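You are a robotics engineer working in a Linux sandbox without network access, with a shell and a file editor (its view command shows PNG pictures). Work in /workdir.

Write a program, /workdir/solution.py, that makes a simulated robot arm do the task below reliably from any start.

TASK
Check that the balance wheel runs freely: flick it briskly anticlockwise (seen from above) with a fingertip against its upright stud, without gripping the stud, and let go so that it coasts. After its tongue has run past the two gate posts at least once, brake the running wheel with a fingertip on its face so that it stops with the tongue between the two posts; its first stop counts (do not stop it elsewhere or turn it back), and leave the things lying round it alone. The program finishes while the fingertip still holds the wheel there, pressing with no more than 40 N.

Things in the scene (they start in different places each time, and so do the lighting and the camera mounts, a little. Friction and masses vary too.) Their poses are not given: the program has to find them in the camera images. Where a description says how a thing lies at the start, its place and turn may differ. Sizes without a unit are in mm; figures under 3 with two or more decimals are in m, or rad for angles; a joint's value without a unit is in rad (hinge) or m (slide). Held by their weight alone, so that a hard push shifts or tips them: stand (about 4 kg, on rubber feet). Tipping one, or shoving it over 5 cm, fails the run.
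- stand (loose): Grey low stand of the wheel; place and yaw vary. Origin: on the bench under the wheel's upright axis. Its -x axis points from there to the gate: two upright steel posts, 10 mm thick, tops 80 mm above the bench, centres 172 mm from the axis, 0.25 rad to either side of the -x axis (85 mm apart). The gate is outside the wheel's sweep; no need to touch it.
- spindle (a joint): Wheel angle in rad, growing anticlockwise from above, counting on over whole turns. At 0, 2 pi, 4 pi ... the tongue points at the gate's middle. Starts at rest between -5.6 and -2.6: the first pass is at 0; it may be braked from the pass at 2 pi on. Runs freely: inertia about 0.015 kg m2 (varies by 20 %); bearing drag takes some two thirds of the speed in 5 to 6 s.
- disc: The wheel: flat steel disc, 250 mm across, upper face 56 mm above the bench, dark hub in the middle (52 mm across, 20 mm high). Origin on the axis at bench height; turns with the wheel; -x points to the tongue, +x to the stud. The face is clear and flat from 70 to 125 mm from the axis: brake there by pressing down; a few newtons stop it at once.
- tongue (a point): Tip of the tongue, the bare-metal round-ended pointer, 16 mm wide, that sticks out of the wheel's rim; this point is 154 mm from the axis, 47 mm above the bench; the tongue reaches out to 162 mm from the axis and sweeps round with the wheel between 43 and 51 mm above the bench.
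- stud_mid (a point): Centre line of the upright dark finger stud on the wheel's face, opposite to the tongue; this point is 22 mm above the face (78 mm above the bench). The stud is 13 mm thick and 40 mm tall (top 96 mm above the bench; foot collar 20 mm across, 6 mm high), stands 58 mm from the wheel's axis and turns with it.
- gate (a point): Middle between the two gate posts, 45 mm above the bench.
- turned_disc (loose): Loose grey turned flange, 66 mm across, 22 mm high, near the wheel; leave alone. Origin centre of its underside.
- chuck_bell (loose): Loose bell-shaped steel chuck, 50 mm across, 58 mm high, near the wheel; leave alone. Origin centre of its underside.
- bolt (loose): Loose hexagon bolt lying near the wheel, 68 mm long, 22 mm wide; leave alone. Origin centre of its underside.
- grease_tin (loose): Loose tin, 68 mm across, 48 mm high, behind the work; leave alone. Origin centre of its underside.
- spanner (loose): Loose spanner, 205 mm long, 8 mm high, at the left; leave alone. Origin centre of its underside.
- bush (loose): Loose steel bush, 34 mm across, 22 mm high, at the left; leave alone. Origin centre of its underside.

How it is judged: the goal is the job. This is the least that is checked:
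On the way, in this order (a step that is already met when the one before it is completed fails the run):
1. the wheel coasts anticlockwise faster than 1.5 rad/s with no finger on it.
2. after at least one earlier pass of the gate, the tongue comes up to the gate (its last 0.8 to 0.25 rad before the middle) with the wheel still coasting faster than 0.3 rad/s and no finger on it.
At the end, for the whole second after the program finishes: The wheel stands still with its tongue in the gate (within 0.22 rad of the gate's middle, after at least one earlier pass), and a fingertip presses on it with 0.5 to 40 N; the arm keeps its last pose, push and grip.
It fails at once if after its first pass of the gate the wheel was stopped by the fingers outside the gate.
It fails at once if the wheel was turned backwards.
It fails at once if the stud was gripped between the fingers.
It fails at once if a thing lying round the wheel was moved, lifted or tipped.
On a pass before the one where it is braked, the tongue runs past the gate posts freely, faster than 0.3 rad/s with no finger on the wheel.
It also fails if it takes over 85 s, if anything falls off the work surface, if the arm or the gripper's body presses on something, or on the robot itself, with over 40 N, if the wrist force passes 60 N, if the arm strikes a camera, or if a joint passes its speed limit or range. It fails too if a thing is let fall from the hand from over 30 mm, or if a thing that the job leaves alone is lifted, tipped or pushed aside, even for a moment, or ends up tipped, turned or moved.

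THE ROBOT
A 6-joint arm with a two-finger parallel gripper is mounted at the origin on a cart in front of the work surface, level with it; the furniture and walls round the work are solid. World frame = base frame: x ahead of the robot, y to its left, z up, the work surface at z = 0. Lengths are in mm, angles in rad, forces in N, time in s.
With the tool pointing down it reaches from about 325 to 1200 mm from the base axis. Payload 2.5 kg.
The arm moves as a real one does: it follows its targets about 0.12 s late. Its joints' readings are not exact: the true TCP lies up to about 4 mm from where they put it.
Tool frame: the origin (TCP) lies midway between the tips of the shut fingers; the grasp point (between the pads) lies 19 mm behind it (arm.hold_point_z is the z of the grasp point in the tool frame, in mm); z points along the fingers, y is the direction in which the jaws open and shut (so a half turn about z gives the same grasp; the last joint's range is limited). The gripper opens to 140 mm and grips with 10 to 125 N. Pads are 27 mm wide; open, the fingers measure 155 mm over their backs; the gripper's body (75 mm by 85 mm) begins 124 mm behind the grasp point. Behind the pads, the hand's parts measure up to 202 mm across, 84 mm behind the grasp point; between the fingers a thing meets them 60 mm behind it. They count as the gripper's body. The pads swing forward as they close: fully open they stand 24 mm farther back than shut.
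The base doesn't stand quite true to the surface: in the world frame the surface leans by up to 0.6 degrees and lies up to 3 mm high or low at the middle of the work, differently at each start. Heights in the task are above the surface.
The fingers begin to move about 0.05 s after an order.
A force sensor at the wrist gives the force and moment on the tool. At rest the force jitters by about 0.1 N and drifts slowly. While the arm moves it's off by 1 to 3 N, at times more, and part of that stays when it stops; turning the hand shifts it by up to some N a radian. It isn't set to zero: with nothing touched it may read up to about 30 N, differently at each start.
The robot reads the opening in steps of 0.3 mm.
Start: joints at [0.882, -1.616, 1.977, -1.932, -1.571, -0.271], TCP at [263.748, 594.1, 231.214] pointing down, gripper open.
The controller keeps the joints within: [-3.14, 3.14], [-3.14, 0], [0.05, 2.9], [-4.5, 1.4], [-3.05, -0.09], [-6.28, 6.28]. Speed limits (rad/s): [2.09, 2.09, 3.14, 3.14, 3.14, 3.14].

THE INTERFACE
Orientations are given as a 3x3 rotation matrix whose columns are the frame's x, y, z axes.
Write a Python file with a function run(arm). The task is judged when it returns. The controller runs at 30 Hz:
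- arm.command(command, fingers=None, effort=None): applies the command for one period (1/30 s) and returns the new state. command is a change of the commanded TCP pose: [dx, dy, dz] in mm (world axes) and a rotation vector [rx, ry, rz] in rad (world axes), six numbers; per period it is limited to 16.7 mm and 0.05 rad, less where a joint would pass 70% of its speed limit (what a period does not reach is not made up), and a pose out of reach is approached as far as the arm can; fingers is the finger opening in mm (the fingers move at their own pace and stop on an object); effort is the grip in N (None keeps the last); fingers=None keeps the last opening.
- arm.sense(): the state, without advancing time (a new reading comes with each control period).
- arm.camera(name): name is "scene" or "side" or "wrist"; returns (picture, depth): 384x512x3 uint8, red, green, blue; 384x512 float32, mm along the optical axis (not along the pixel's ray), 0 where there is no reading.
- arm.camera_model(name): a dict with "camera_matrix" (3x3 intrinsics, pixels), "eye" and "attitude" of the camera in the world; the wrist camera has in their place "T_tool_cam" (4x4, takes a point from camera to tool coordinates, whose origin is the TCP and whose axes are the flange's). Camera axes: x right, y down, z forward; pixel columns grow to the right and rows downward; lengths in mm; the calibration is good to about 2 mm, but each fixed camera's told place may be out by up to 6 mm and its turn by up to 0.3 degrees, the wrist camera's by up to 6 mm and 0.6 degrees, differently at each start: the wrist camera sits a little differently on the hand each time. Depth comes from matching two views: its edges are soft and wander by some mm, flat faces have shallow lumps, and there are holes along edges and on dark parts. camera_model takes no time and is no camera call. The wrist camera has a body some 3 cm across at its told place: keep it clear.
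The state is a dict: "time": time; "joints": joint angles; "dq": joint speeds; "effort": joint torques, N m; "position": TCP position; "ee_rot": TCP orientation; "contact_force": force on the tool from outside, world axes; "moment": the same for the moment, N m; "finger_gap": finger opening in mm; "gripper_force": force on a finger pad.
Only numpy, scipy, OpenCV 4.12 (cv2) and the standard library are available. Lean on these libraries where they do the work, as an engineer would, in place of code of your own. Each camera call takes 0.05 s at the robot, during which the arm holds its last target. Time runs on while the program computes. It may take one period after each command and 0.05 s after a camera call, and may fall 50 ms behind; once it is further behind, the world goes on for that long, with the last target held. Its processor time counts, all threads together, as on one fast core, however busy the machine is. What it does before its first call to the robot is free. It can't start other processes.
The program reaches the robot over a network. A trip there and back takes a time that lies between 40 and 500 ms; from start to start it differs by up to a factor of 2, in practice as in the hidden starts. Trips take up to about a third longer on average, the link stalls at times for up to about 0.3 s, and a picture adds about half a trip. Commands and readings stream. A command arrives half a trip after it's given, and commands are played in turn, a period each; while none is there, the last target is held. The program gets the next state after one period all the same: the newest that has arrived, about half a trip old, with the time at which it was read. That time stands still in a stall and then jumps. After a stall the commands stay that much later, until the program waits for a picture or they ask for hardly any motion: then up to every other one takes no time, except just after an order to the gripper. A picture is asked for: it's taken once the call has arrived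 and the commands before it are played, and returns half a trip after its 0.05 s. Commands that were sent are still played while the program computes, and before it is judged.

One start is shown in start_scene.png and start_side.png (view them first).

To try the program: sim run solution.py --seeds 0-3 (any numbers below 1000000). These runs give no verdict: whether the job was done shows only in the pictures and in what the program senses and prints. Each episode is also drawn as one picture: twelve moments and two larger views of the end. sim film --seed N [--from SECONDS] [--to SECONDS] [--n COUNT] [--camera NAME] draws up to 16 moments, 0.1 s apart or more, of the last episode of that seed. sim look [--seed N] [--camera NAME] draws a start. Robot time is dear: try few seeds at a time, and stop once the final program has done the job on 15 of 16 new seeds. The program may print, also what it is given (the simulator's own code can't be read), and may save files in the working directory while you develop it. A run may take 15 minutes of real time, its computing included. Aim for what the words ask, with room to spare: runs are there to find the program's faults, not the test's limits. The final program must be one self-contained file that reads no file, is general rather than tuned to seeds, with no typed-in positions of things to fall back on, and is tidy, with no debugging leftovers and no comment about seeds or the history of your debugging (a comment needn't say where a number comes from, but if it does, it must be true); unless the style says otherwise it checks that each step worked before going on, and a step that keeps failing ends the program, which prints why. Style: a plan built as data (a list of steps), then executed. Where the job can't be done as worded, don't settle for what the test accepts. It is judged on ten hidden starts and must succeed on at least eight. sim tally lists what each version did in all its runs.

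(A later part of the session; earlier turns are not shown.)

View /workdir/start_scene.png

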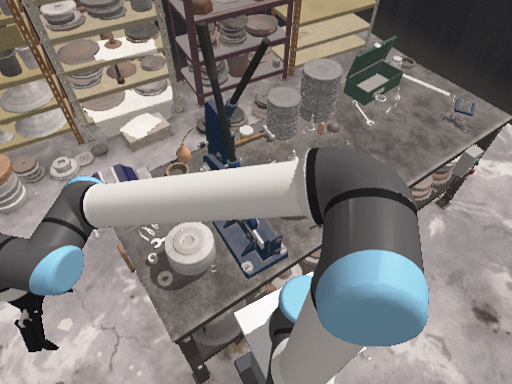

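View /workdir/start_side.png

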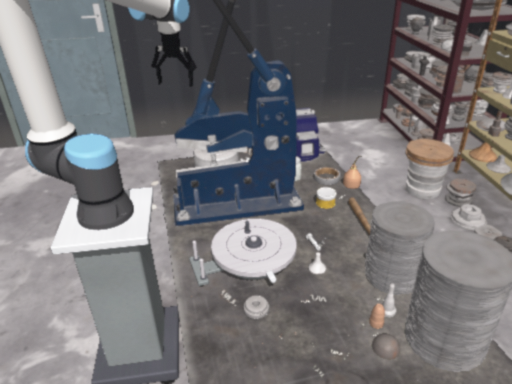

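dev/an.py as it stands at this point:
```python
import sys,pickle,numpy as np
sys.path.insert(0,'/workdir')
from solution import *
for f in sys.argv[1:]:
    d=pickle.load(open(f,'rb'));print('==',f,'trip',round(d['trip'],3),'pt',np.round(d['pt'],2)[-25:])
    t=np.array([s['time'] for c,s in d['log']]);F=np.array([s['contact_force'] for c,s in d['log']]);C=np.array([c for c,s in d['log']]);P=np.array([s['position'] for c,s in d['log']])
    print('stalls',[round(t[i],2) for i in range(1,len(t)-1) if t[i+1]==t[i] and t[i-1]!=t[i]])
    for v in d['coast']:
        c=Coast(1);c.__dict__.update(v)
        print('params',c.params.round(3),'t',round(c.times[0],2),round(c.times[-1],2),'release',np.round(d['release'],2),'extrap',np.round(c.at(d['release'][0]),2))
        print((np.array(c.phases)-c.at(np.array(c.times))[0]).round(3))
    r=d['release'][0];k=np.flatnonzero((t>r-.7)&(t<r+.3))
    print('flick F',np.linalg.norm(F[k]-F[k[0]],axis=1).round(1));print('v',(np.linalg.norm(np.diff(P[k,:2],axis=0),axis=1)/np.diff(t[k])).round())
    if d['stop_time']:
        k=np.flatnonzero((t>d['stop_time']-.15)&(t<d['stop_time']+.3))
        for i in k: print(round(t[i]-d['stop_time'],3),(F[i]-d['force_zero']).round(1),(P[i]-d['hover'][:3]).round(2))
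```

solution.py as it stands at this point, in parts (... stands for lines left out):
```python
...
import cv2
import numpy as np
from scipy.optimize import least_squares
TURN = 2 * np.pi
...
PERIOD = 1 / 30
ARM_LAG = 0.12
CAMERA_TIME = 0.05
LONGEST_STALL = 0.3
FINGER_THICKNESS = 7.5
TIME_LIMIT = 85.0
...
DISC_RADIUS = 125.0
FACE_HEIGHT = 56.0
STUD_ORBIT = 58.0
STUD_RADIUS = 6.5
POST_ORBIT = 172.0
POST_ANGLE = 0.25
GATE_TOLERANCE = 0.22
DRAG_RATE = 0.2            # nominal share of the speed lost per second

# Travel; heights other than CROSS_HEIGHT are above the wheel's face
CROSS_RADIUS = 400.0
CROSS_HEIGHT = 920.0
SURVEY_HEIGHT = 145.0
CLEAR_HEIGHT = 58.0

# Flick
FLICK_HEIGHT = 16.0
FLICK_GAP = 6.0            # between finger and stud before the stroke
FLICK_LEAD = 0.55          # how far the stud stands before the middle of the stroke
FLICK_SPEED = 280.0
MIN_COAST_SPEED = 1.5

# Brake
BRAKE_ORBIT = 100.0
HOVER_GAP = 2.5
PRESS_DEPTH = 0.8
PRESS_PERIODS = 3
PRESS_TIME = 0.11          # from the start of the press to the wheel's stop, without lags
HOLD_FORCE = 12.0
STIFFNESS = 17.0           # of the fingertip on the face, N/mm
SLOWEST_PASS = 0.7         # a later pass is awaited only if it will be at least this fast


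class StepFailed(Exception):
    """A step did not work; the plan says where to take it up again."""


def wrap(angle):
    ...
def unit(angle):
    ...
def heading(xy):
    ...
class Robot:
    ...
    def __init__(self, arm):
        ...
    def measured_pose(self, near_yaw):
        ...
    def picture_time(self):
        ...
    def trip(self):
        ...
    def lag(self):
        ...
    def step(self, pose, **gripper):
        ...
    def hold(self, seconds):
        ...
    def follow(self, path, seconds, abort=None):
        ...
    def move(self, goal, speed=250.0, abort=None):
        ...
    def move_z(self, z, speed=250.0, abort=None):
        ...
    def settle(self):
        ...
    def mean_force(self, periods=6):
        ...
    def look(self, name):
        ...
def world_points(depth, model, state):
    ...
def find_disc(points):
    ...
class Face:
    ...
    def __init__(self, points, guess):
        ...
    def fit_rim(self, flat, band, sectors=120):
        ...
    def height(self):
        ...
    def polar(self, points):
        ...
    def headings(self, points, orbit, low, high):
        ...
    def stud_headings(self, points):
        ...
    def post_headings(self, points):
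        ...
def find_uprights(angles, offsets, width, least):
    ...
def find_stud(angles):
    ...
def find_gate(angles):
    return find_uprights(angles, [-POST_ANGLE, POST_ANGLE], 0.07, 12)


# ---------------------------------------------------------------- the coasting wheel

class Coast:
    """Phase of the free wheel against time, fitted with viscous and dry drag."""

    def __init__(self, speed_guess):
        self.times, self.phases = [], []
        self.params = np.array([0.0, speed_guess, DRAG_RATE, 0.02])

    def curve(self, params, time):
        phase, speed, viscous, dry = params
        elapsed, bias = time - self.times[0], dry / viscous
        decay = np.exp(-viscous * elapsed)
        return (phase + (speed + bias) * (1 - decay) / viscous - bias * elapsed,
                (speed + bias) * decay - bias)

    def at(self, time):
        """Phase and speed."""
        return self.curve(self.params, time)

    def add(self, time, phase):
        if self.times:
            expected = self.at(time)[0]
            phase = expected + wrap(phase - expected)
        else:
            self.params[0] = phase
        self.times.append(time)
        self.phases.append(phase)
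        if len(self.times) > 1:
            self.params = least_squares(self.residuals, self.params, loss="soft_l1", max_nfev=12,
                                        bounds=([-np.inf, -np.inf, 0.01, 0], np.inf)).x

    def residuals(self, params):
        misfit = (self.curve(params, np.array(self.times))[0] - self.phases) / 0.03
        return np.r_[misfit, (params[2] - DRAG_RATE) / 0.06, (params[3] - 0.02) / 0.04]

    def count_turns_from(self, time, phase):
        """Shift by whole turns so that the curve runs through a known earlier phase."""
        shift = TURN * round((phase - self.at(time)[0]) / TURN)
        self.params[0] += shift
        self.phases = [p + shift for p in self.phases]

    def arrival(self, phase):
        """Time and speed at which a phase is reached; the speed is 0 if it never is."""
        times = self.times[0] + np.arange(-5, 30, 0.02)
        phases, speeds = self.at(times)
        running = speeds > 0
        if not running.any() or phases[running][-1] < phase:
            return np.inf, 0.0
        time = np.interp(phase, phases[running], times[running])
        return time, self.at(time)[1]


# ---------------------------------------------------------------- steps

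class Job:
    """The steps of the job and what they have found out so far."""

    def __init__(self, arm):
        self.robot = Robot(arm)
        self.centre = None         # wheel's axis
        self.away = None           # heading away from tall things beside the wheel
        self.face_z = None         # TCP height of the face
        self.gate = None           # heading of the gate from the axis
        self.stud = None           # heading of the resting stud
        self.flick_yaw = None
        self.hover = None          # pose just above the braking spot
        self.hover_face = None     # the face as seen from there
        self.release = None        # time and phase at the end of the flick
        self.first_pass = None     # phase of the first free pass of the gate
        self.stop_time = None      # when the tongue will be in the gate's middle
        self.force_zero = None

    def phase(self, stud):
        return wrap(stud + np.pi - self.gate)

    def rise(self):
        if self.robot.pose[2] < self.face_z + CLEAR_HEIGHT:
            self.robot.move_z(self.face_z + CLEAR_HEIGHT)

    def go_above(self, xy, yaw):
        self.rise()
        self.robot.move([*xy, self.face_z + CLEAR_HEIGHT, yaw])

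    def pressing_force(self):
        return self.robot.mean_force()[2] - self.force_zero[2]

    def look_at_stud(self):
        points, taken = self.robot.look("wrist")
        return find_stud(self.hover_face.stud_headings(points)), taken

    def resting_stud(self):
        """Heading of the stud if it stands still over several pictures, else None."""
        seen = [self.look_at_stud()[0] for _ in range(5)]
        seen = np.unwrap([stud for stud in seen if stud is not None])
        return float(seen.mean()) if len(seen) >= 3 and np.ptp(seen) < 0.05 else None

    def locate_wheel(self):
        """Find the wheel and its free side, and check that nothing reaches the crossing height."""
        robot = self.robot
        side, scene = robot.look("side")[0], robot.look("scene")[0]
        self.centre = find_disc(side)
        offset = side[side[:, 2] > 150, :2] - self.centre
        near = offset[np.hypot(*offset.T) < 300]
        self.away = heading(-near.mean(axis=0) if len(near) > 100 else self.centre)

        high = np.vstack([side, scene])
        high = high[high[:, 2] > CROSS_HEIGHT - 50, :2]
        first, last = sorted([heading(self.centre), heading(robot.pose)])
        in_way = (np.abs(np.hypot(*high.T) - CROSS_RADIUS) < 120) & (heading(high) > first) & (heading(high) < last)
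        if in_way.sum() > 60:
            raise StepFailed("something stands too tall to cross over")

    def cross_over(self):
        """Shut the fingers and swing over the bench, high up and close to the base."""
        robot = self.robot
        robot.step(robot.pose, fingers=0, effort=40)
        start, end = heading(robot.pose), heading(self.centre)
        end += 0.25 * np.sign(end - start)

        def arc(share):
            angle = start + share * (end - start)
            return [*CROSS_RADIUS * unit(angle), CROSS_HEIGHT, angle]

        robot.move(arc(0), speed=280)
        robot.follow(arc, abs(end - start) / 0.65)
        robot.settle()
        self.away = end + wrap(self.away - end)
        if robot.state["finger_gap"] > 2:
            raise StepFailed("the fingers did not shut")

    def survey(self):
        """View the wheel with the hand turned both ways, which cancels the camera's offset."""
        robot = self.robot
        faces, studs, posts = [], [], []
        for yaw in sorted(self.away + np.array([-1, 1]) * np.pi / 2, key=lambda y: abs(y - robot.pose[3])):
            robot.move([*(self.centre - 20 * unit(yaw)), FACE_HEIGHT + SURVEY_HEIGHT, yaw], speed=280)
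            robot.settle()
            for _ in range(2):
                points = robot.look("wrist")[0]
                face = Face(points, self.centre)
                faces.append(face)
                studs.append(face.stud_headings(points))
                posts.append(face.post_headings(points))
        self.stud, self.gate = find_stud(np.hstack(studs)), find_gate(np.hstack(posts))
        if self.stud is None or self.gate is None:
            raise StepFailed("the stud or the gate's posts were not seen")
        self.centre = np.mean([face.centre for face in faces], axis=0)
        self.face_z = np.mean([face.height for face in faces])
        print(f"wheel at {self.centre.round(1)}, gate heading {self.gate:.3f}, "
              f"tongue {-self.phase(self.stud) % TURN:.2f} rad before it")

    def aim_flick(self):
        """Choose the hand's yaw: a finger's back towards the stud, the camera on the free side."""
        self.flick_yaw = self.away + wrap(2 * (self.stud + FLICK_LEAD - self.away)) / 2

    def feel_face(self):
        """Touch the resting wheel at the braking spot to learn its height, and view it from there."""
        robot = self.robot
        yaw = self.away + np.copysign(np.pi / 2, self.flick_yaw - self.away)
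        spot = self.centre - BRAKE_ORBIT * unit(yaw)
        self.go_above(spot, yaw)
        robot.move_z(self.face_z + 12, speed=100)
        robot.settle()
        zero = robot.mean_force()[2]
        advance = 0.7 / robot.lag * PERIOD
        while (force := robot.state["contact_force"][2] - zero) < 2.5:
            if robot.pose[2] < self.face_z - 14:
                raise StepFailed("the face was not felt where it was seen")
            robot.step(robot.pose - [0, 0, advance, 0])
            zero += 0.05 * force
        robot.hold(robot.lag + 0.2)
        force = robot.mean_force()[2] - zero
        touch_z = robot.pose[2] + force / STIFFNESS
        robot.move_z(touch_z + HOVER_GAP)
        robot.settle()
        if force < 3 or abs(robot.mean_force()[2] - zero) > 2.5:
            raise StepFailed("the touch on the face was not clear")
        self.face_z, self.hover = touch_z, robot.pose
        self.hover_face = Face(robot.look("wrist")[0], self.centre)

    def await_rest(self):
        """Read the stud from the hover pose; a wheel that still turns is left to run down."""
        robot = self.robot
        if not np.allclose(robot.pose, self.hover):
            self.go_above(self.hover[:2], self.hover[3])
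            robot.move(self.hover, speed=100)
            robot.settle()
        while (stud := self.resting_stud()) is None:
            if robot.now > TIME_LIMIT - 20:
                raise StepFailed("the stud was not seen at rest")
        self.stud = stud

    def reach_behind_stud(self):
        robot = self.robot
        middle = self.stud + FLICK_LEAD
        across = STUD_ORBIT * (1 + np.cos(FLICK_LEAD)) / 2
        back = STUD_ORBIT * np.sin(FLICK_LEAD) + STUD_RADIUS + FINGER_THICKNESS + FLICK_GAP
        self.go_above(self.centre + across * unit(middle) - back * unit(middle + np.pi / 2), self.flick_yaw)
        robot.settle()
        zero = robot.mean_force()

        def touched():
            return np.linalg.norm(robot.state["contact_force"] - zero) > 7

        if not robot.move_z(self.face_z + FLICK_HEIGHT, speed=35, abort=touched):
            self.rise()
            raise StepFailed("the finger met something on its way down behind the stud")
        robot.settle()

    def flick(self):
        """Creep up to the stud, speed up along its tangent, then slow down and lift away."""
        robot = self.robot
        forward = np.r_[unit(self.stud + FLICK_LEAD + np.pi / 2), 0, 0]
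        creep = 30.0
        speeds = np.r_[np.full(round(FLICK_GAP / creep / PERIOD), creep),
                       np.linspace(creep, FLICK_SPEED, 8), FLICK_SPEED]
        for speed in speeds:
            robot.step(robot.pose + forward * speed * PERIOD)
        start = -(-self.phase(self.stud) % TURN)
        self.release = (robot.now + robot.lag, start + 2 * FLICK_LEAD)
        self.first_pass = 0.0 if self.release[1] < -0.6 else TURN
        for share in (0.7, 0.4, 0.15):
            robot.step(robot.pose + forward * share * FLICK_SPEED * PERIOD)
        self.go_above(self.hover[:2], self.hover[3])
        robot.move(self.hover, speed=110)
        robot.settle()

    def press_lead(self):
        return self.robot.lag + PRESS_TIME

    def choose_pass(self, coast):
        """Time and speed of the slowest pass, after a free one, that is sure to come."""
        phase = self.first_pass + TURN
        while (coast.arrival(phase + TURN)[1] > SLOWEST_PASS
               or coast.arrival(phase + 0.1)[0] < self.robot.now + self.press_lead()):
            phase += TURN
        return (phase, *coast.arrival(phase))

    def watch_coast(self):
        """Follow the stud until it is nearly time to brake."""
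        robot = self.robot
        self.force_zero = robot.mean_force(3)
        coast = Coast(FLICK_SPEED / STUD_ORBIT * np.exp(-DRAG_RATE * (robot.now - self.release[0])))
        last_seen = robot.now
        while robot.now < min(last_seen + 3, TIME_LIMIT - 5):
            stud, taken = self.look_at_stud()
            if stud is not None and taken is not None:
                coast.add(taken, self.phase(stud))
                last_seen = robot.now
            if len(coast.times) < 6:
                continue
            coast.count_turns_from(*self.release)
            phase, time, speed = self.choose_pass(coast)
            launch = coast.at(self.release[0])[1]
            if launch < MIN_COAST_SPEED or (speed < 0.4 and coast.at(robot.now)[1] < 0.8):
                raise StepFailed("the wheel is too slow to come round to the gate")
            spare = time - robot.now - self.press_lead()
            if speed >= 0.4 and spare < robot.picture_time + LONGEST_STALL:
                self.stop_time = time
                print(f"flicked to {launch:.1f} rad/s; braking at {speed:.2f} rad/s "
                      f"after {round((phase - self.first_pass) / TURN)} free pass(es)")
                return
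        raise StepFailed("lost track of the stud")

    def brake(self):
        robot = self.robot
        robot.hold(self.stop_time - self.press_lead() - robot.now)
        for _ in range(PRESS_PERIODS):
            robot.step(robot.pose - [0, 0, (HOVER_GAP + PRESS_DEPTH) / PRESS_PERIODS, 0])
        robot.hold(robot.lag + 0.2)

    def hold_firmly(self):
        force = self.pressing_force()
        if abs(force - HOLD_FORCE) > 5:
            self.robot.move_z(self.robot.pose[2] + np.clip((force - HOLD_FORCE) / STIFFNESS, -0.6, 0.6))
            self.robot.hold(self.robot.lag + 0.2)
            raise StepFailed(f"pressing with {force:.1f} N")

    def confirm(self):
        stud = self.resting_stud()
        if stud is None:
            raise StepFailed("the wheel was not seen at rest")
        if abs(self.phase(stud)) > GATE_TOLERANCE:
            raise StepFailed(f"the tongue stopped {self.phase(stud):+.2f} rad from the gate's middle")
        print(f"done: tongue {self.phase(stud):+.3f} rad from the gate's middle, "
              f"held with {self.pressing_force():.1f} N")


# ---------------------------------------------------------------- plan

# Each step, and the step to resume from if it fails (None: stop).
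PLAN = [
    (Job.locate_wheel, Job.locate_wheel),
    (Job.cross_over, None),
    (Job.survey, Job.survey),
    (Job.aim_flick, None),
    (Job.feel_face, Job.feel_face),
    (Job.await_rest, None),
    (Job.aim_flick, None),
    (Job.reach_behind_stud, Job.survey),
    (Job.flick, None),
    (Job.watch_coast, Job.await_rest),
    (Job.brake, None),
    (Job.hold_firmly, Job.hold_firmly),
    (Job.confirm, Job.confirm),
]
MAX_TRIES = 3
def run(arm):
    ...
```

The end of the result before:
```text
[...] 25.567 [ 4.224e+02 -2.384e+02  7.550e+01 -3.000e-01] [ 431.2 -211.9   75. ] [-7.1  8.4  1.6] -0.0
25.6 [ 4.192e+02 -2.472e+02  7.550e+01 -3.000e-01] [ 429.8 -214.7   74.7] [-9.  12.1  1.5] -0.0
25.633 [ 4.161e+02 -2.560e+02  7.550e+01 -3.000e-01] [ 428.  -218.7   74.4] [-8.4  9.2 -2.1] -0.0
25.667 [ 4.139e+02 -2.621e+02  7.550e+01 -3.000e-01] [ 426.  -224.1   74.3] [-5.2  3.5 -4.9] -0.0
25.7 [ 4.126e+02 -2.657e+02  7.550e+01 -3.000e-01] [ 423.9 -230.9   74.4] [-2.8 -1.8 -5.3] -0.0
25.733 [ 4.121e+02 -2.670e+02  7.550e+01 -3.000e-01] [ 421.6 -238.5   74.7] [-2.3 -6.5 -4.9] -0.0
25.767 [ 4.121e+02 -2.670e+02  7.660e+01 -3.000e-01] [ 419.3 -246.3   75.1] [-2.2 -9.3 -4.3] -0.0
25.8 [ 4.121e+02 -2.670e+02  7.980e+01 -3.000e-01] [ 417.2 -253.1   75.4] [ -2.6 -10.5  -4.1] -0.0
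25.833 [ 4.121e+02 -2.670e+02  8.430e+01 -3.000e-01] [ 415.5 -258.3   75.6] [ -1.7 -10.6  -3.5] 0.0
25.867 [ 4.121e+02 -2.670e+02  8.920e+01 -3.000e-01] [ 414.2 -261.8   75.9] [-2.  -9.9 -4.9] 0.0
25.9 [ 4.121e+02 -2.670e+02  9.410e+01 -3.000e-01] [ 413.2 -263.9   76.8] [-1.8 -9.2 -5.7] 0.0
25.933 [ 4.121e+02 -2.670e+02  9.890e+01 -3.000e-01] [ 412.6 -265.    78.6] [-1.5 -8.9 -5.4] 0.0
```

```bash
cd /workdir; sim film --seed 1 --from 24.2 --to 25.7 --n 4 --camera wrist; python3 - <<'E'
import pickle,numpy as np,glob,cv2
from solution import *
out=[]
for f in sorted(glob.glob('dev/r_*')):
    d=pickle.load(open(f,'rb'));m=d['models']['wrist']
    for n,s,im,dep in d['pics'][2:]:
        if n!='wrist':continue
        P=world_points(dep,m,s);F=Face(P,d['centre']);a=F.stud_headings(P)
        r,an,h=F.polar(P);k=(abs(r-58)<14)&(h>30)&(h<46);hub=(r<35)&(h>8)&(h<25)
        Q=(P-s['position'])@s['ee_rot'];q=Q[(abs(Q[:,0])<25)&(abs(Q[:,1])<25)&(Q[:,2]>-35)&(Q[:,2]<-12)]
        print(round(s['time'],1),F.centre.round(1),round(F.height,1),'hub',(P[hub,:2].mean(0)-F.centre).round(1),'stud',np.round(find_stud(a) or 0,3),np.round(r[k].mean(),1),'finger',np.median(q,0).round(1),np.percentile(q[:,1],[2,98]).round(1))
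    out.append(cv2.resize(d['pics'][2][2][120:280,180:340,::-1],None,fx=5,fy=5,interpolation=0))
cv2.imwrite('dev/a.png',np.hstack(out))
E
```

View /workdir/pics/part_1_0.png

View /workdir/dev/a.png

```text
picture: /workdir/pics/part_1_1.png
9.7 [ 450.7 -301.5] 59.9 hub [0.5 0.1] stud -3.057 54.7 finger [  6.9   0.8 -29.1] [-14.   17.4]
9.9 [ 450.7 -301.3] 59.9 hub [ 0.6 -0. ] stud -3.042 58.5 finger [  7.1   0.5 -24.1] [-8.3 16.2]
13.3 [ 462.2 -305.1] 59.7 hub [-1.4 -0.4] stud -3.112 58.5 finger [  7.1   2.  -25.4] [-6.4 17.7]
13.5 [ 462.3 -305.3] 59.7 hub [-1.7 -0.1] stud -3.119 59.4 finger [  7.3   0.7 -23.6] [-6. 16.]
29.1 [ 462.3 -303.9] 59.1 hub [ 0.1 -0.2] stud 2.183 56.3 finger [  7.2   0.4 -22.8] [-11.8  15.4]
29.3 [ 462.2 -303.7] 59.1 hub [ 0.  -0.2] stud 2.695 54.1 finger [  6.7  -1.8 -24.2] [-13.8  17.6]
29.5 [ 462.3 -303.7] 59.1 hub [-0.1 -0.5] stud -3.054 55.5 finger [  7.    0.4 -23.4] [-7.2 18.2]
29.7 [ 462.3 -303.8] 59.1 hub [-0.1 -0.2] stud -2.557 56.8 finger [  6.8   2.2 -23.1] [-14.3  18.6]
29.9 [ 462.4 -303.7] 59.1 hub [ 0.  -0.3] stud -2.093 56.9 finger [  7.1   0.7 -22.4] [-14.3  16.5]
30.1 [ 462.1 -303.8] 59.1 hub [ 0.1 -0.3] stud -1.618 57.0 finger [  7.2   0.8 -24.6] [-14.8  18.8]
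31.2 [ 462.2 -303.6] 59.0 hub [ 0.1 -0.4] stud 0.059 57.0 finger [  6.9   2.1 -20.5] [-14.2  17.9]
31.4 [ 462.1 -303.5] 59.0 hub [ 0.1 -0.5] stud 0.057 57.1 finger [  7.1   1.1 -23.1] [-14.5  19.1]
31.6 [ 462.2 -303.7] 59.0 hub [ 0.3 -0.3] stud 0.058 57.1 finger [  7.2   0.6 -23.7] [-14.1  19.5]
31.8 [ 462.3 -303.6] 59.0 hub [ 0.1 -0.5] stud 0.06 57.0 finger [  6.8  -0.  -26.7] [-15.  18.]
32.0 [ 462.3 -303.7] 59.0 hub [-0.1 -0.3] stud 0.06 56.9 finger [  7.4  -0.  -23.6] [-14.7  20. ]
9.3 [ 464.6 -262.4] 59.9 hub [ 1.5 -0.4] stud 2.266 55.7 finger [  8.9  -4.3 -25.6] [-11.4  10.9]
9.4 [ 464.8 -262.2] 59.9 hub [ 1.2 -0.8] stud 2.278 55.8 finger [  8.9  -4.2 -24.7] [-12.9   9.7]
12.8 [ 472.9 -274.2] 59.7 hub [-0.9  0.8] stud 2.302 59.0 finger [  8.9  -4.2 -25.3] [-21.6   9.7]
12.9 [ 472.7 -274.2] 59.7 hub [-1.   0.5] stud 2.293 58.6 finger [  9.   -4.9 -24.7] [-15.2   6.8]
30.9 [ 464.9 -262.8] 59.5 hub [-0.4  0.3] stud -1.46 56.3 finger [  8.5  -4.3 -24.5] [-21.4  11.3]
31.1 [ 465.  -262.8] 59.5 hub [-0.4  0.1] stud -1.236 56.1 finger [  8.9  -4.4 -25. ] [-20.3   8.5]
31.2 [ 465.1 -262.7] 59.5 hub [-0.6  0.1] stud -1.03 55.8 finger [  8.9  -4.2 -25.2] [-21.7  15.4]
31.3 [ 464.7 -262.6] 59.5 hub [-0.2  0.1] stud -0.816 56.1 finger [  8.8  -4.1 -24.7] [-23.1  14.8]
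31.4 [ 465.  -262.7] 59.5 hub [-0.5  0.2] stud -0.611 55.3 finger [  8.7  -4.9 -24.2] [-18.9   9.4]
31.6 [ 464.8 -262.7] 59.5 hub [-0.3  0.1] stud -0.406 54.1 finger [  8.4  -4.4 -24.4] [-21.7  12.3]
32.8 [ 464.8 -262.7] 59.4 hub [-0.3  0.2] stud 0.74 56.7 finger [  8.9  -3.5 -24. ] [-14.4  14.1]
33.0 [ 464.9 -262.8] 59.4 hub [-0.4  0.3] stud 0.745 56.8 finger [  8.8  -5.  -23.6] [-22.7  12.6]
33.1 [ 464.8 -262.7] 59.4 hub [-0.3  0.2] stud 0.741 56.9 finger [  8.7  -4.2 -23.4] [-19.   15.8]
33.2 [ 465.  -262.7] 59.4 hub [-0.4  0.2] stud 0.74 56.5 finger [  8.7  -4.9 -23.7] [-23.3   8.9]
33.4 [ 465.  -262.6] 59.4 hub [-0.4  0. ] stud 0.742 56.7 finger [  8.6  -4.3 -23.3] [-21.9  12. ]
```

```text
The path /workdir/pics/part_1_0.png does not exist. Please provide a valid path.
```

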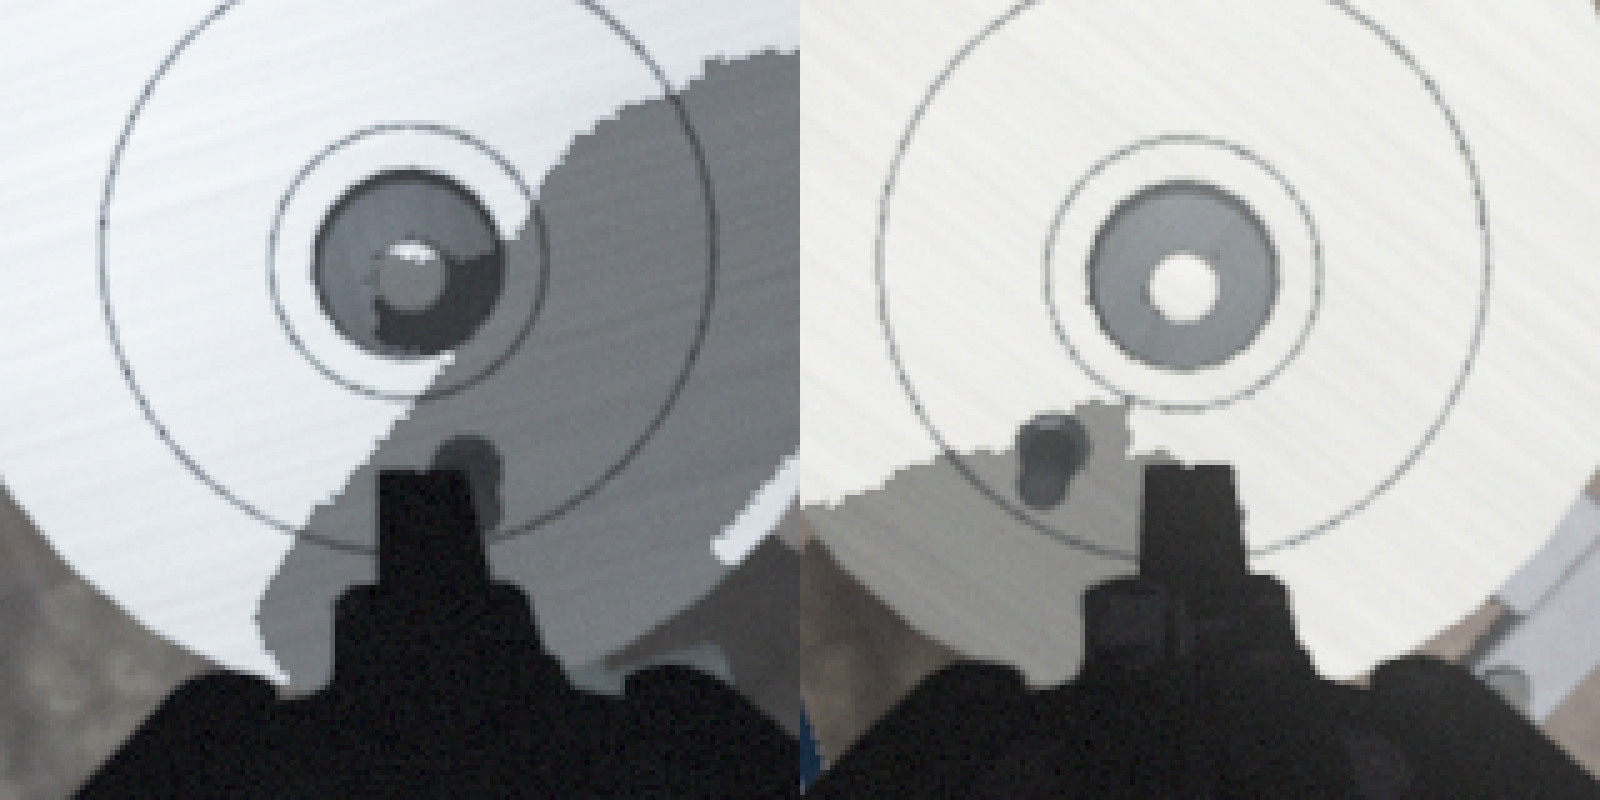

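```bash
cd /workdir; sim film --seed 1 --from 23.9 --to 25.4 --n 16 --camera wrist; f=$(ls -t pics/part_1_* | head -1); python3 -c "
import cv2,numpy as np
a=cv2.imread('$f');print(a.shape)
t=[cv2.resize(a[r*225+85:r*225+165,c*300+110:c*300+200],None,fx=5,fy=5,interpolation=2) for r in range(4) for c in range(4)]
cv2.imwrite('dev/a.png',np.vstack([np.hstack(t[i:i+4]) for i in range(0,16,4)]))"
```

View /workdir/dev/a.png

```text
picture: /workdir/pics/part_2_1.png
(900, 1200, 3)
```

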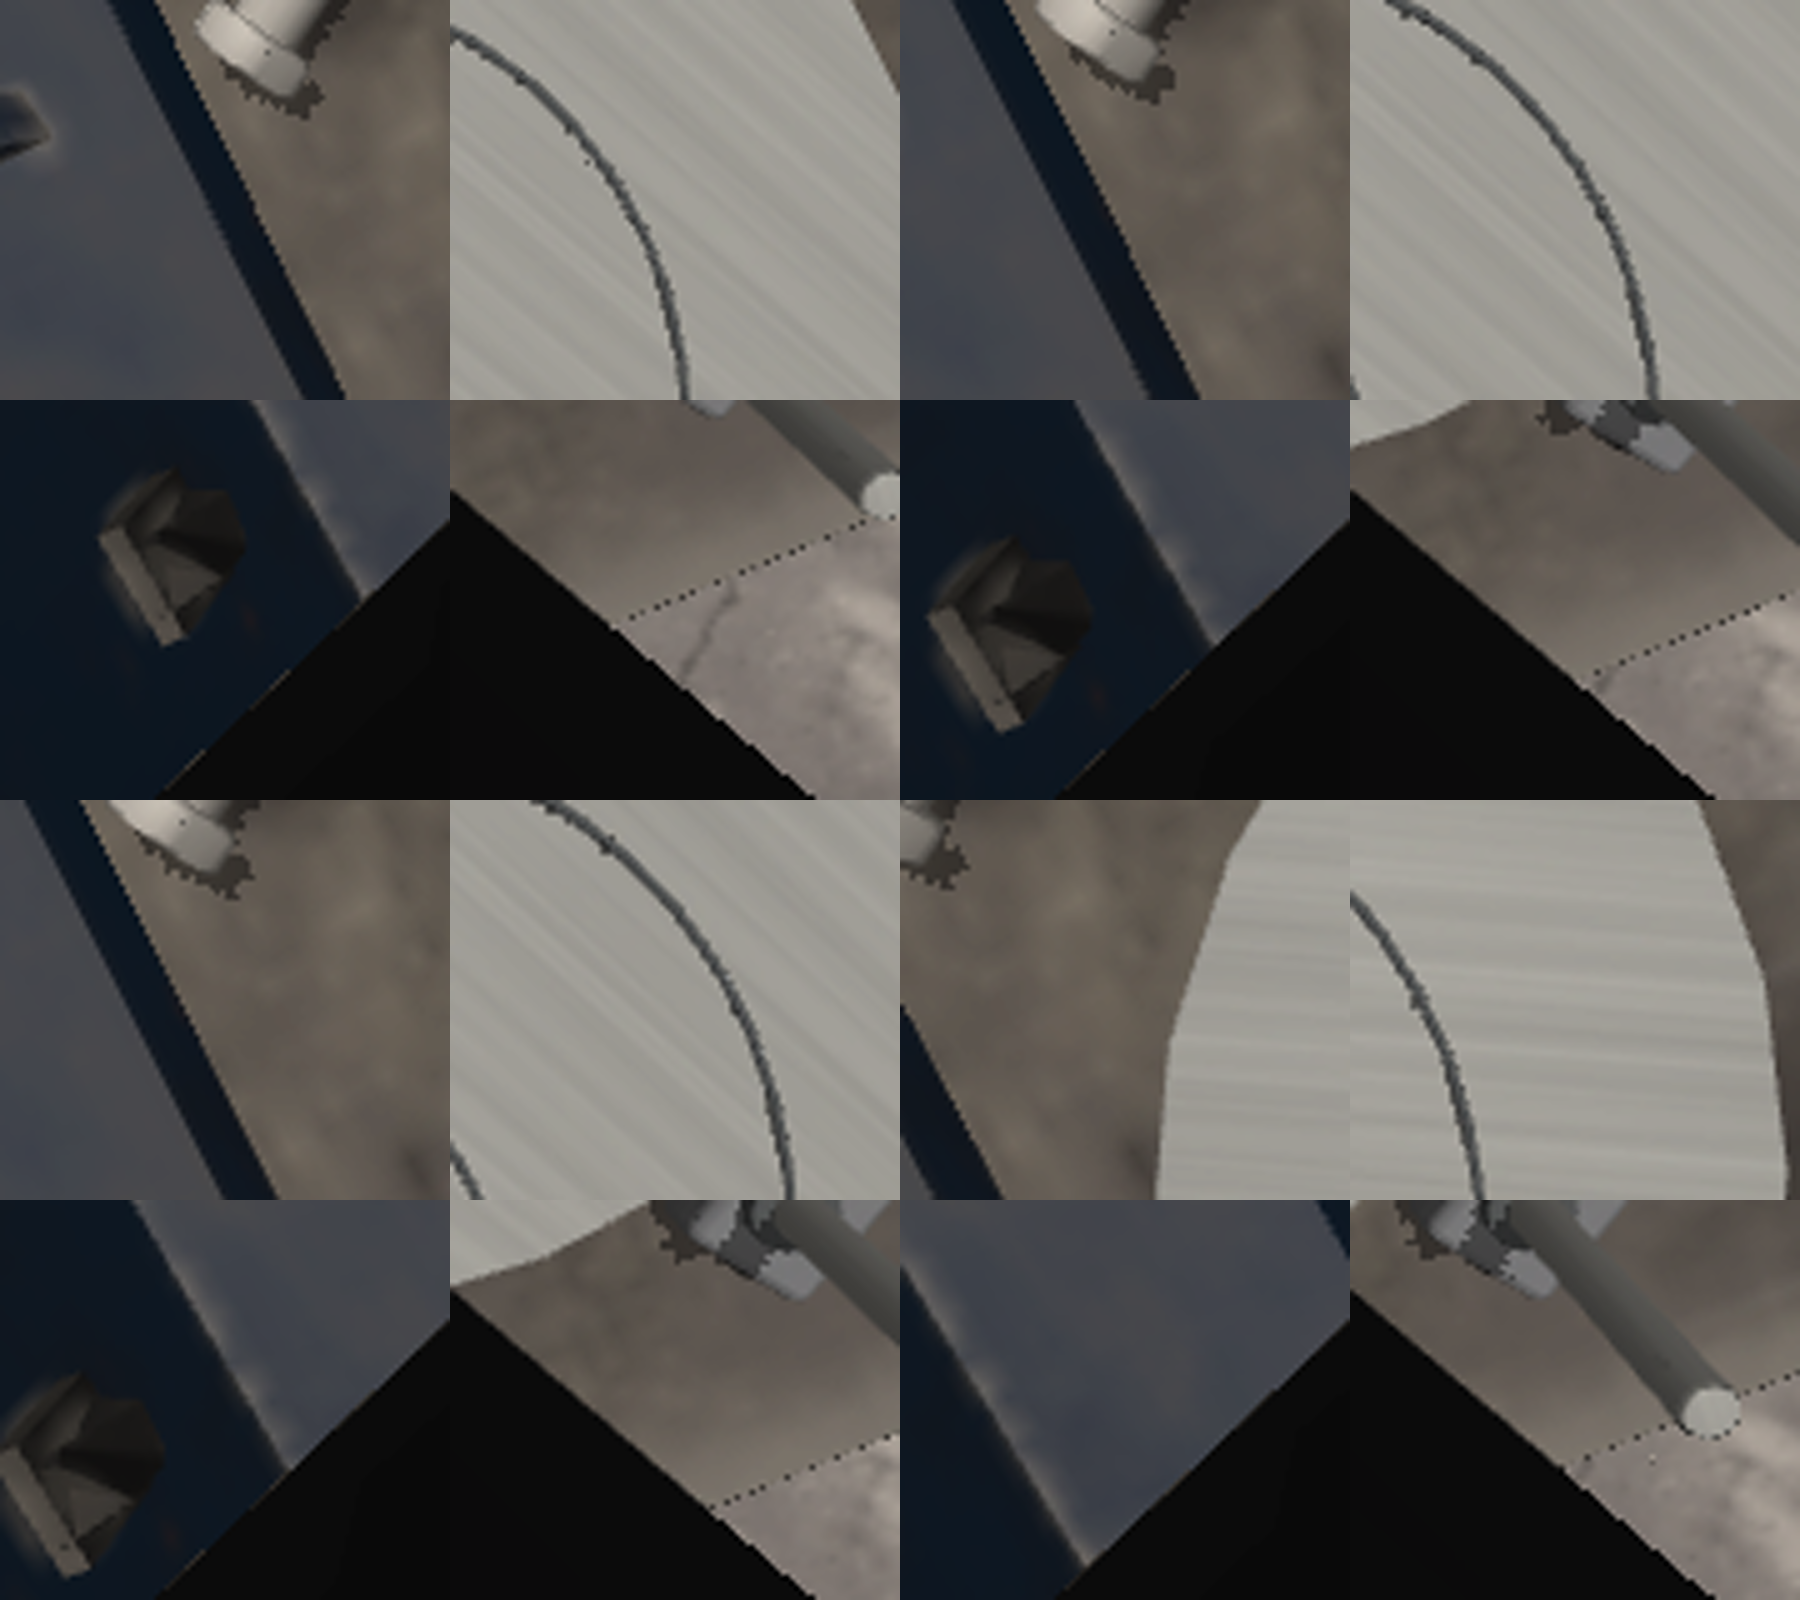

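View /workdir/pics/part_1_1.png

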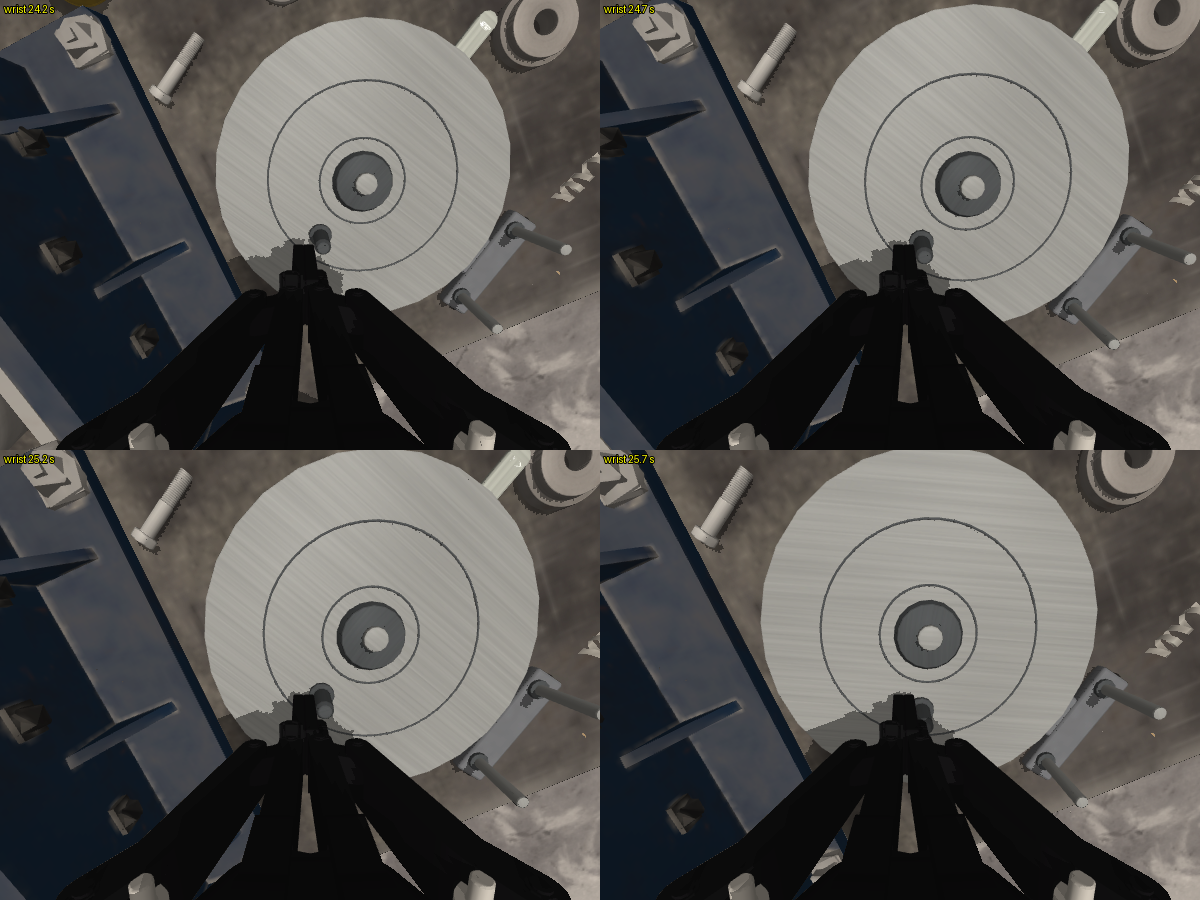

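```bash
cd /workdir; rm dev/r_*; python3 - <<'E'
s=open('solution.py').read()
def rep(a,b):
    global s
    assert s.count(a)==1,a
    s=s.replace(a,b)
def between(a,b,new):
    global s
    i=s.index(a);j=s.index(b,i);s=s[:i]+new+s[j:]
between('FLICK_HEIGHT =','MIN_COAST_SPEED','''FLICK_HEIGHT = 20.0
FLICK_GAP = 11.0           # between finger and stud before the stroke
FLICK_LEAD = 0.6           # how far the stud stands before the middle of the stroke
CREEP_SPEED = 18.0
FLICK_SPEED = 6.2          # commanded rad/s round the axis at the end of the stroke
''')
rep('PRESS_TIME = 0.11 ','PRESS_TIME = 0.14 ')
rep('SLOWEST_PASS = 0.7 ','SLOWEST_PASS = 0.6 ')
between('    def __init__(self, speed_guess):','    def curve','''    def __init__(self, release_time, release_phase, speed_guess):
        self.release_time, self.release_phase = release_time, release_phase
        self.times, self.phases = [], []
        self.params = np.array([0.0, speed_guess, DRAG_RATE, DRY_DRAG])

''')
rep('''per second

# Travel''','''per second
DRY_DRAG = 0.015           # nominal, rad/s^2

# Travel''')
between('        if len(self.times) > 1:','    def arrival','''        if len(self.times) > 1:
            self.params = least_squares(self.residuals, self.params, loss="soft_l1", max_nfev=12,
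                                        bounds=([-np.inf, -np.inf, 0.01, 0], np.inf)).x
        whole_turns = TURN * round((self.release_phase - self.at(self.release_time)[0]) / TURN)
        self.params[0] += whole_turns
        self.phases = [p + whole_turns for p in self.phases]

    def residuals(self, params):
        seen = self.curve(params, np.array(self.times))[0] - self.phases
        released = wrap(self.curve(params, self.release_time)[0] - self.release_phase)
        return np.r_[seen / 0.025, released / 0.4 if len(self.times) > 3 else 0,
                     (params[2] - DRAG_RATE) / 0.05, (params[3] - DRY_DRAG) / 0.02]

''')
between('    def resting_stud','    def locate_wheel','''    def resting_stud(self):
        """Heading of the stud if it stands still over several pictures, else None."""
        seen = [self.look_at_stud()[0] for _ in range(6)]
        if None in seen:
            return None
        seen = np.unwrap(seen)
        return float(seen.mean()) if abs(seen[3:].mean() - seen[:3].mean()) < 0.012 else None

''')
rep('''    def pressing_force(self):''','''    def go_to_hover(self):
        """The last of the hand's turn is made on the way down, to be there sooner."""
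        turn = self.hover[3] - self.robot.pose[3]
        self.go_above(self.hover[:2], self.hover[3] - np.clip(turn / 2, -0.5, 0.5))
        self.robot.move(self.hover, speed=110)
        self.robot.settle()

    def pressing_force(self):''')
rep('''            self.go_above(self.hover[:2], self.hover[3])
            robot.move(self.hover, speed=100)
            robot.settle()
''','''            self.go_to_hover()
''')
rep("STUD_ORBIT * (1 + np.cos(FLICK_LEAD)) / 2","STUD_ORBIT * np.cos(FLICK_LEAD)")
between('    def flick(self):','    def press_lead','''    def touch_stud(self):
        """Creep forward until the stud is felt."""
        robot = self.robot
        forward = unit(self.stud + FLICK_LEAD + np.pi / 2)
        zero = robot.mean_force()
        for _ in range(round((2 * FLICK_GAP / CREEP_SPEED + robot.lag + LONGEST_STALL) / PERIOD)):
            robot.step(robot.pose + np.r_[forward * CREEP_SPEED * PERIOD, 0, 0])
            push = (zero - robot.state["contact_force"])[:2] @ forward
            if push > 1.6:
                return
        self.rise()
        raise StepFailed("the stud was not felt")

    def flick(self):
        """Speed up along the stud's circle, then slow down so that it runs ahead, and lift away."""
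        robot = self.robot
        creep = CREEP_SPEED / STUD_ORBIT
        angle = self.stud + creep * robot.lag
        for speed in np.linspace(creep, FLICK_SPEED, 10):
            chord = STUD_ORBIT * (unit(angle + speed * PERIOD) - unit(angle))
            robot.step(robot.pose + np.r_[chord, 0, 0])
            angle += speed * PERIOD
        start = -(-self.phase(self.stud) % TURN)
        self.release = (robot.now + robot.lag, start + angle - self.stud)
        self.first_pass = 0.0 if self.release[1] < -0.6 else TURN
        for share in (0.9, 0.5, 0.2):
            robot.step(robot.pose + np.r_[share * chord, 0, 0])
        self.go_to_hover()

''')
rep('''        coast = Coast(FLICK_SPEED / STUD_ORBIT * np.exp(-DRAG_RATE * (robot.now - self.release[0])))
''','''        coast = Coast(*self.release, 0.85 * FLICK_SPEED * np.exp(-DRAG_RATE * (robot.now - self.release[0])))
''')
rep('''            if len(coast.times) < 6:
                continue
            coast.count_turns_from(*self.release)
''','''            if len(coast.times) < 4:
                continue
''')
rep('''    (Job.flick, None),''','''    (Job.touch_stud, Job.await_rest),
    (Job.flick, None),''')
open('solution.py','w').write(s)
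a=open('dev/an.py').read().replace('Coast(1)','Coast(0,0,1)').replace("t>r-.7","t>r-1.1").replace(",'pt',np.round(d['pt'],2)[-25:]","")
a=a[:a.index("    if d['stop_time']")]+'''    if d['stop_time']:
        k=np.flatnonzero((t>d['stop_time']-.3)&(t<d['stop_time']+.3));f=(F[k]-d['force_zero'])
        i=np.argmax(f[:,2]>2);print('contact',(t[k][i]-d['stop_time']).round(3),f[i:i+5,2].round(1),'tan',np.hypot(*f[i:i+5,:2].T).round(1))
    k=np.flatnonzero((t>r-3.5)&(t<r)&(abs(C[:,2]-d['face_z']-20)<.01));st=np.linalg.norm(np.diff(C[k,:2],axis=0),axis=1);print('creep mm',round(st[abs(st-.6)<.01].sum(),1), 'yaw',round(d['flick_yaw'],2),round(d['hover'][3],2))
'''
open('dev/an.py','w').write("import numpy;numpy.set_printoptions(linewidth=250,suppress=True)\n"+a)
E
cat solution.py dev/tail.py > dev/w.py; sim run dev/w.py --seeds 2-5; python3 dev/an.py dev/r_*.pkl
```

```text
seed 2: ran (40.07 s, 0.05 s of it while the program computed)
  peaks (forces smoothed over 0.04 s; joint_speed as a share of its limit): {'wrist_N': 28.73, 'joint_speed': 0.45}
  printed:
    wheel at [ 456.6 -306.2], gate heading -3.141, tongue 3.80 rad before it
    flicked to 5.6 rad/s; braking at 0.99 rad/s after 4 free pass(es)
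    done: tongue -0.057 rad from the gate's middle, held with 12.5 N
    /workdir/dev/r_1799217954_45656.pkl
seed 3: ran (43.05 s)
  peaks (forces smoothed over 0.04 s; joint_speed as a share of its limit): {'wrist_N': 18.02, 'joint_speed': 0.52}
  printed:
    wheel at [ 488.1 -255.5], gate heading -2.926, tongue 5.31 rad before it
    flicked to 6.5 rad/s; braking at 1.68 rad/s after 2 free pass(es)
    confirm failed at 39.8 s: the tongue stopped +0.24 rad from the gate's middle
    confirm failed at 40.7 s: the tongue stopped +0.24 rad from the gate's middle
    confirm failed at 41.6 s: the tongue stopped +0.24 rad from the gate's middle
    giving up
    /workdir/dev/r_1799217859_48805.pkl
seed 4: ran (34.02 s, 0.07 s of it while the program computed)
  peaks (forces smoothed over 0.04 s; joint_speed as a share of its limit): {'wrist_N': 16.28, 'joint_speed': 0.45}
  printed:
    wheel at [ 495.5 -285.3], gate heading -3.085, tongue 3.77 rad before it
    flicked to 5.5 rad/s; braking at 1.48 rad/s after 3 free pass(es)
    done: tongue -0.129 rad from the gate's middle, held with 12.9 N
    /workdir/dev/r_1799217842_49553.pkl
seed 5: ran (40.92 s)
  peaks (forces smoothed over 0.04 s; joint_speed as a share of its limit): {'wrist_N': 23.51, 'joint_speed': 0.46}
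  printed:
    wheel at [ 482.5 -349.8], gate heading 2.739, tongue 5.43 rad before it
    flicked to 5.4 rad/s; braking at 1.20 rad/s after 3 free pass(es)
    done: tongue -0.064 rad from the gate's middle, held with 13.7 N
    /workdir/dev/r_1799217880_48250.pkl
seed 2 drawn, picture: /workdir/pics/film_10_2.png
seed 3 drawn, picture: /workdir/pics/film_10_3.png
seed 4 drawn, picture: /workdir/pics/film_10_4.png
seed 5 drawn, picture: /workdir/pics/film_10_5.png
4 run
== dev/r_1799217842_49553.pkl trip 0.056
stalls [np.float64(3.97)]
params [6.216 3.849 0.185 0.007] t 26.08 30.44 release [24.2  -2.63] extrap [-2.45  5.46]
[ 0.001 -0.001 -0.036 -0.002 -0.032  0.007  0.013  0.007  0.021  0.003  0.032  0.028  0.029  0.018  0.004 -0.024 -0.007 -0.029 -0.012 -0.017 -0.017 -0.015 -0.011 -0.031 -0.013  0.009  0.016  0.004  0.007  0.014  0.01   0.009  0.006 -0.005 -0.006]
flick F [ 0.   0.3  0.2  0.5  0.6  0.3  0.3  0.2  0.5  0.4  0.4  0.3  0.3  0.3  0.4  0.3  0.5  3.6  3.9  1.4  0.4  0.8  0.9  5.   7.3  9.7 11.5 12.  10.7  9.1  7.6  3.6  3.1  3.5  3.4  2.8  2.4  2.   1.3  1.3  1.2  1. ]
v [ 18.  18.  18.  18.  18.  18.  18.  18.  18.  18.  18.  18.  18.  18.  18.  18.  16.  14.  17.  20.  21.  27.  42.  64.  97. 130. 163. 197. 232. 270. 294. 287. 240. 165.  98.  56.  31.  19.  13.   9.   6.]
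contact -0.055 [12.8 10.8 11.9 12.6 12.8] tan [11.5  6.2  5.9  6.4  6.6]
creep mm 18.6 yaw -3.11 -3.34
== dev/r_1799217859_48805.pkl trip 0.067
stalls [np.float64(7.32)]
params [5.179 3.583 0.25  0.019] t 35.57 37.78 release [33.25 -4.39] extrap [-6.17  6.47]
[-0.006 -0.029 -0.011 -0.011  0.035  0.015  0.018  0.018  0.027 -0.006 -0.012 -0.001 -0.022 -0.014  0.003  0.007]
flick F [ 0.   0.2  0.1  0.2  0.2  0.3  0.2  0.4  0.3  0.3  0.4  0.5  0.3  0.4  0.4  0.1  0.3  4.9  6.7  7.1  6.2  4.1  2.5  4.5 11.5 18.1 16.1 16.8 16.3 13.4  9.2  1.9  2.2  2.4  3.3  2.8  2.3  1.7  1.6  0.8  1.   1. ]
v [  0.   0.   3.   6.  10.  13.  15.  16.  17.  17.  18.  18.  18.  18.  18.  18.  15.  14.  16.  17.  18.  23.  34.  53.  82. 116. 152. 184. 222. 258. 293. 296. 253. 189. 125.  80.  48.  27.  15.   8.   5.]
contact -0.037 [4.4 4.  4.3 8.2 9.5] tan [4.6 3.7 4.  1.9 2.8]
creep mm 11.4 yaw -1.58 -0.14
== dev/r_1799217880_48250.pkl trip 0.067
stalls [np.float64(3.68), np.float64(15.26), np.float64(37.19)]
params [6.181 3.536 0.183 0.004] t 32.05 37.11 release [29.77 -4.14] extrap [-3.83  5.37]
[ 0.011 -0.003 -0.026 -0.01   0.003  0.017 -0.023 -0.027  0.05   0.03   0.035  0.027  0.024 -0.087 -0.005  0.02  -0.025 -0.002 -0.018 -0.009 -0.009 -0.004 -0.008  0.006 -0.014 -0.038  0.008  0.057  0.009  0.002 -0.003 -0.001  0.006 -0.021  0.025]
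flick F [ 0.   0.5  0.3  0.1  0.2  0.8  0.6  0.4  0.6  0.7  0.6  0.6  0.9  0.7  0.4  0.4  0.8  2.5  5.7  2.9  0.5  0.5  1.2  1.4  8.2 10.   9.6 11.7 13.2 11.9  9.1  5.6  2.   3.2  3.3  2.5  2.   1.5  0.9  0.9  0.4  0.7]
v [ 18.  18.  18.  18.  18.  18.  18.  18.  18.  18.  18.  18.  18.  18.  18.  18.  18.  14.  17.  20.  20.  22.  33.  52.  78. 117. 151. 184. 219. 257. 287. 293. 257. 192. 129.  79.  48.  27.  14.   7.   4.]
contact 0.017 [11.1 11.9 13.1 13.6 13.7] tan [5.1 6.1 6.8 7.2 7.4]
creep mm 21.0 yaw -1.95 -3.37
== dev/r_1799217954_45656.pkl trip 0.056
stalls [np.float64(16.79), np.float64(18.97), np.float64(24.24), np.float64(28.36)]
params [6.874 4.074 0.169 0.   ] t 28.71 36.36 release [26.78 -2.53] extrap [-2.37  5.63]
[-0.002 -0.005 -0.028  0.014 -0.013  0.031  0.031 -0.004 -0.005  0.019 -0.018  0.005  0.005 -0.023 -0.004 -0.001 -0.022 -0.019  0.014  0.018 -0.002  0.025  0.03   0.011  0.002  0.02   0.018 -0.001  0.003 -0.034 -0.016 -0.003 -0.003 -0.017 -0.029
 -0.004 -0.007 -0.016 -0.016 -0.011  0.007  0.014 -0.006  0.005 -0.064  0.021  0.02   0.007  0.014  0.005  0.01   0.011 -0.004  0.004 -0.006  0.001  0.002 -0.012 -0.002]
flick F [ 0.   0.3  0.   0.4  0.3  0.3  0.5  0.2  0.4  0.4  0.3  0.1  0.3  0.3  0.3  0.1  1.5  4.9  2.4  0.7  0.3  0.5  1.1  3.7  8.9  6.8  7.2 10.8 11.8 10.1  8.9  5.3  2.6  4.3  3.5  2.9  2.3  1.9  1.7  1.2  0.6  0.9]
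v [ 18.  18.  18.  18.  18.  18.  18.  18.  18.  18.  18.  18.  18.  18.  18.  18.  14.  15.  19.  21.  21.  27.  43.  62.  94. 133. 165. 197. 232. 268. 291. 287. 241. 166.  98.  56.  31.  19.  13.   9.   6.]
contact -0.006 [11.7 11.1 11.9 12.3 12.4] tan [5.6 6.1 6.1 7.  7.1]
creep mm 21.6 yaw -3.07 -3.4
```

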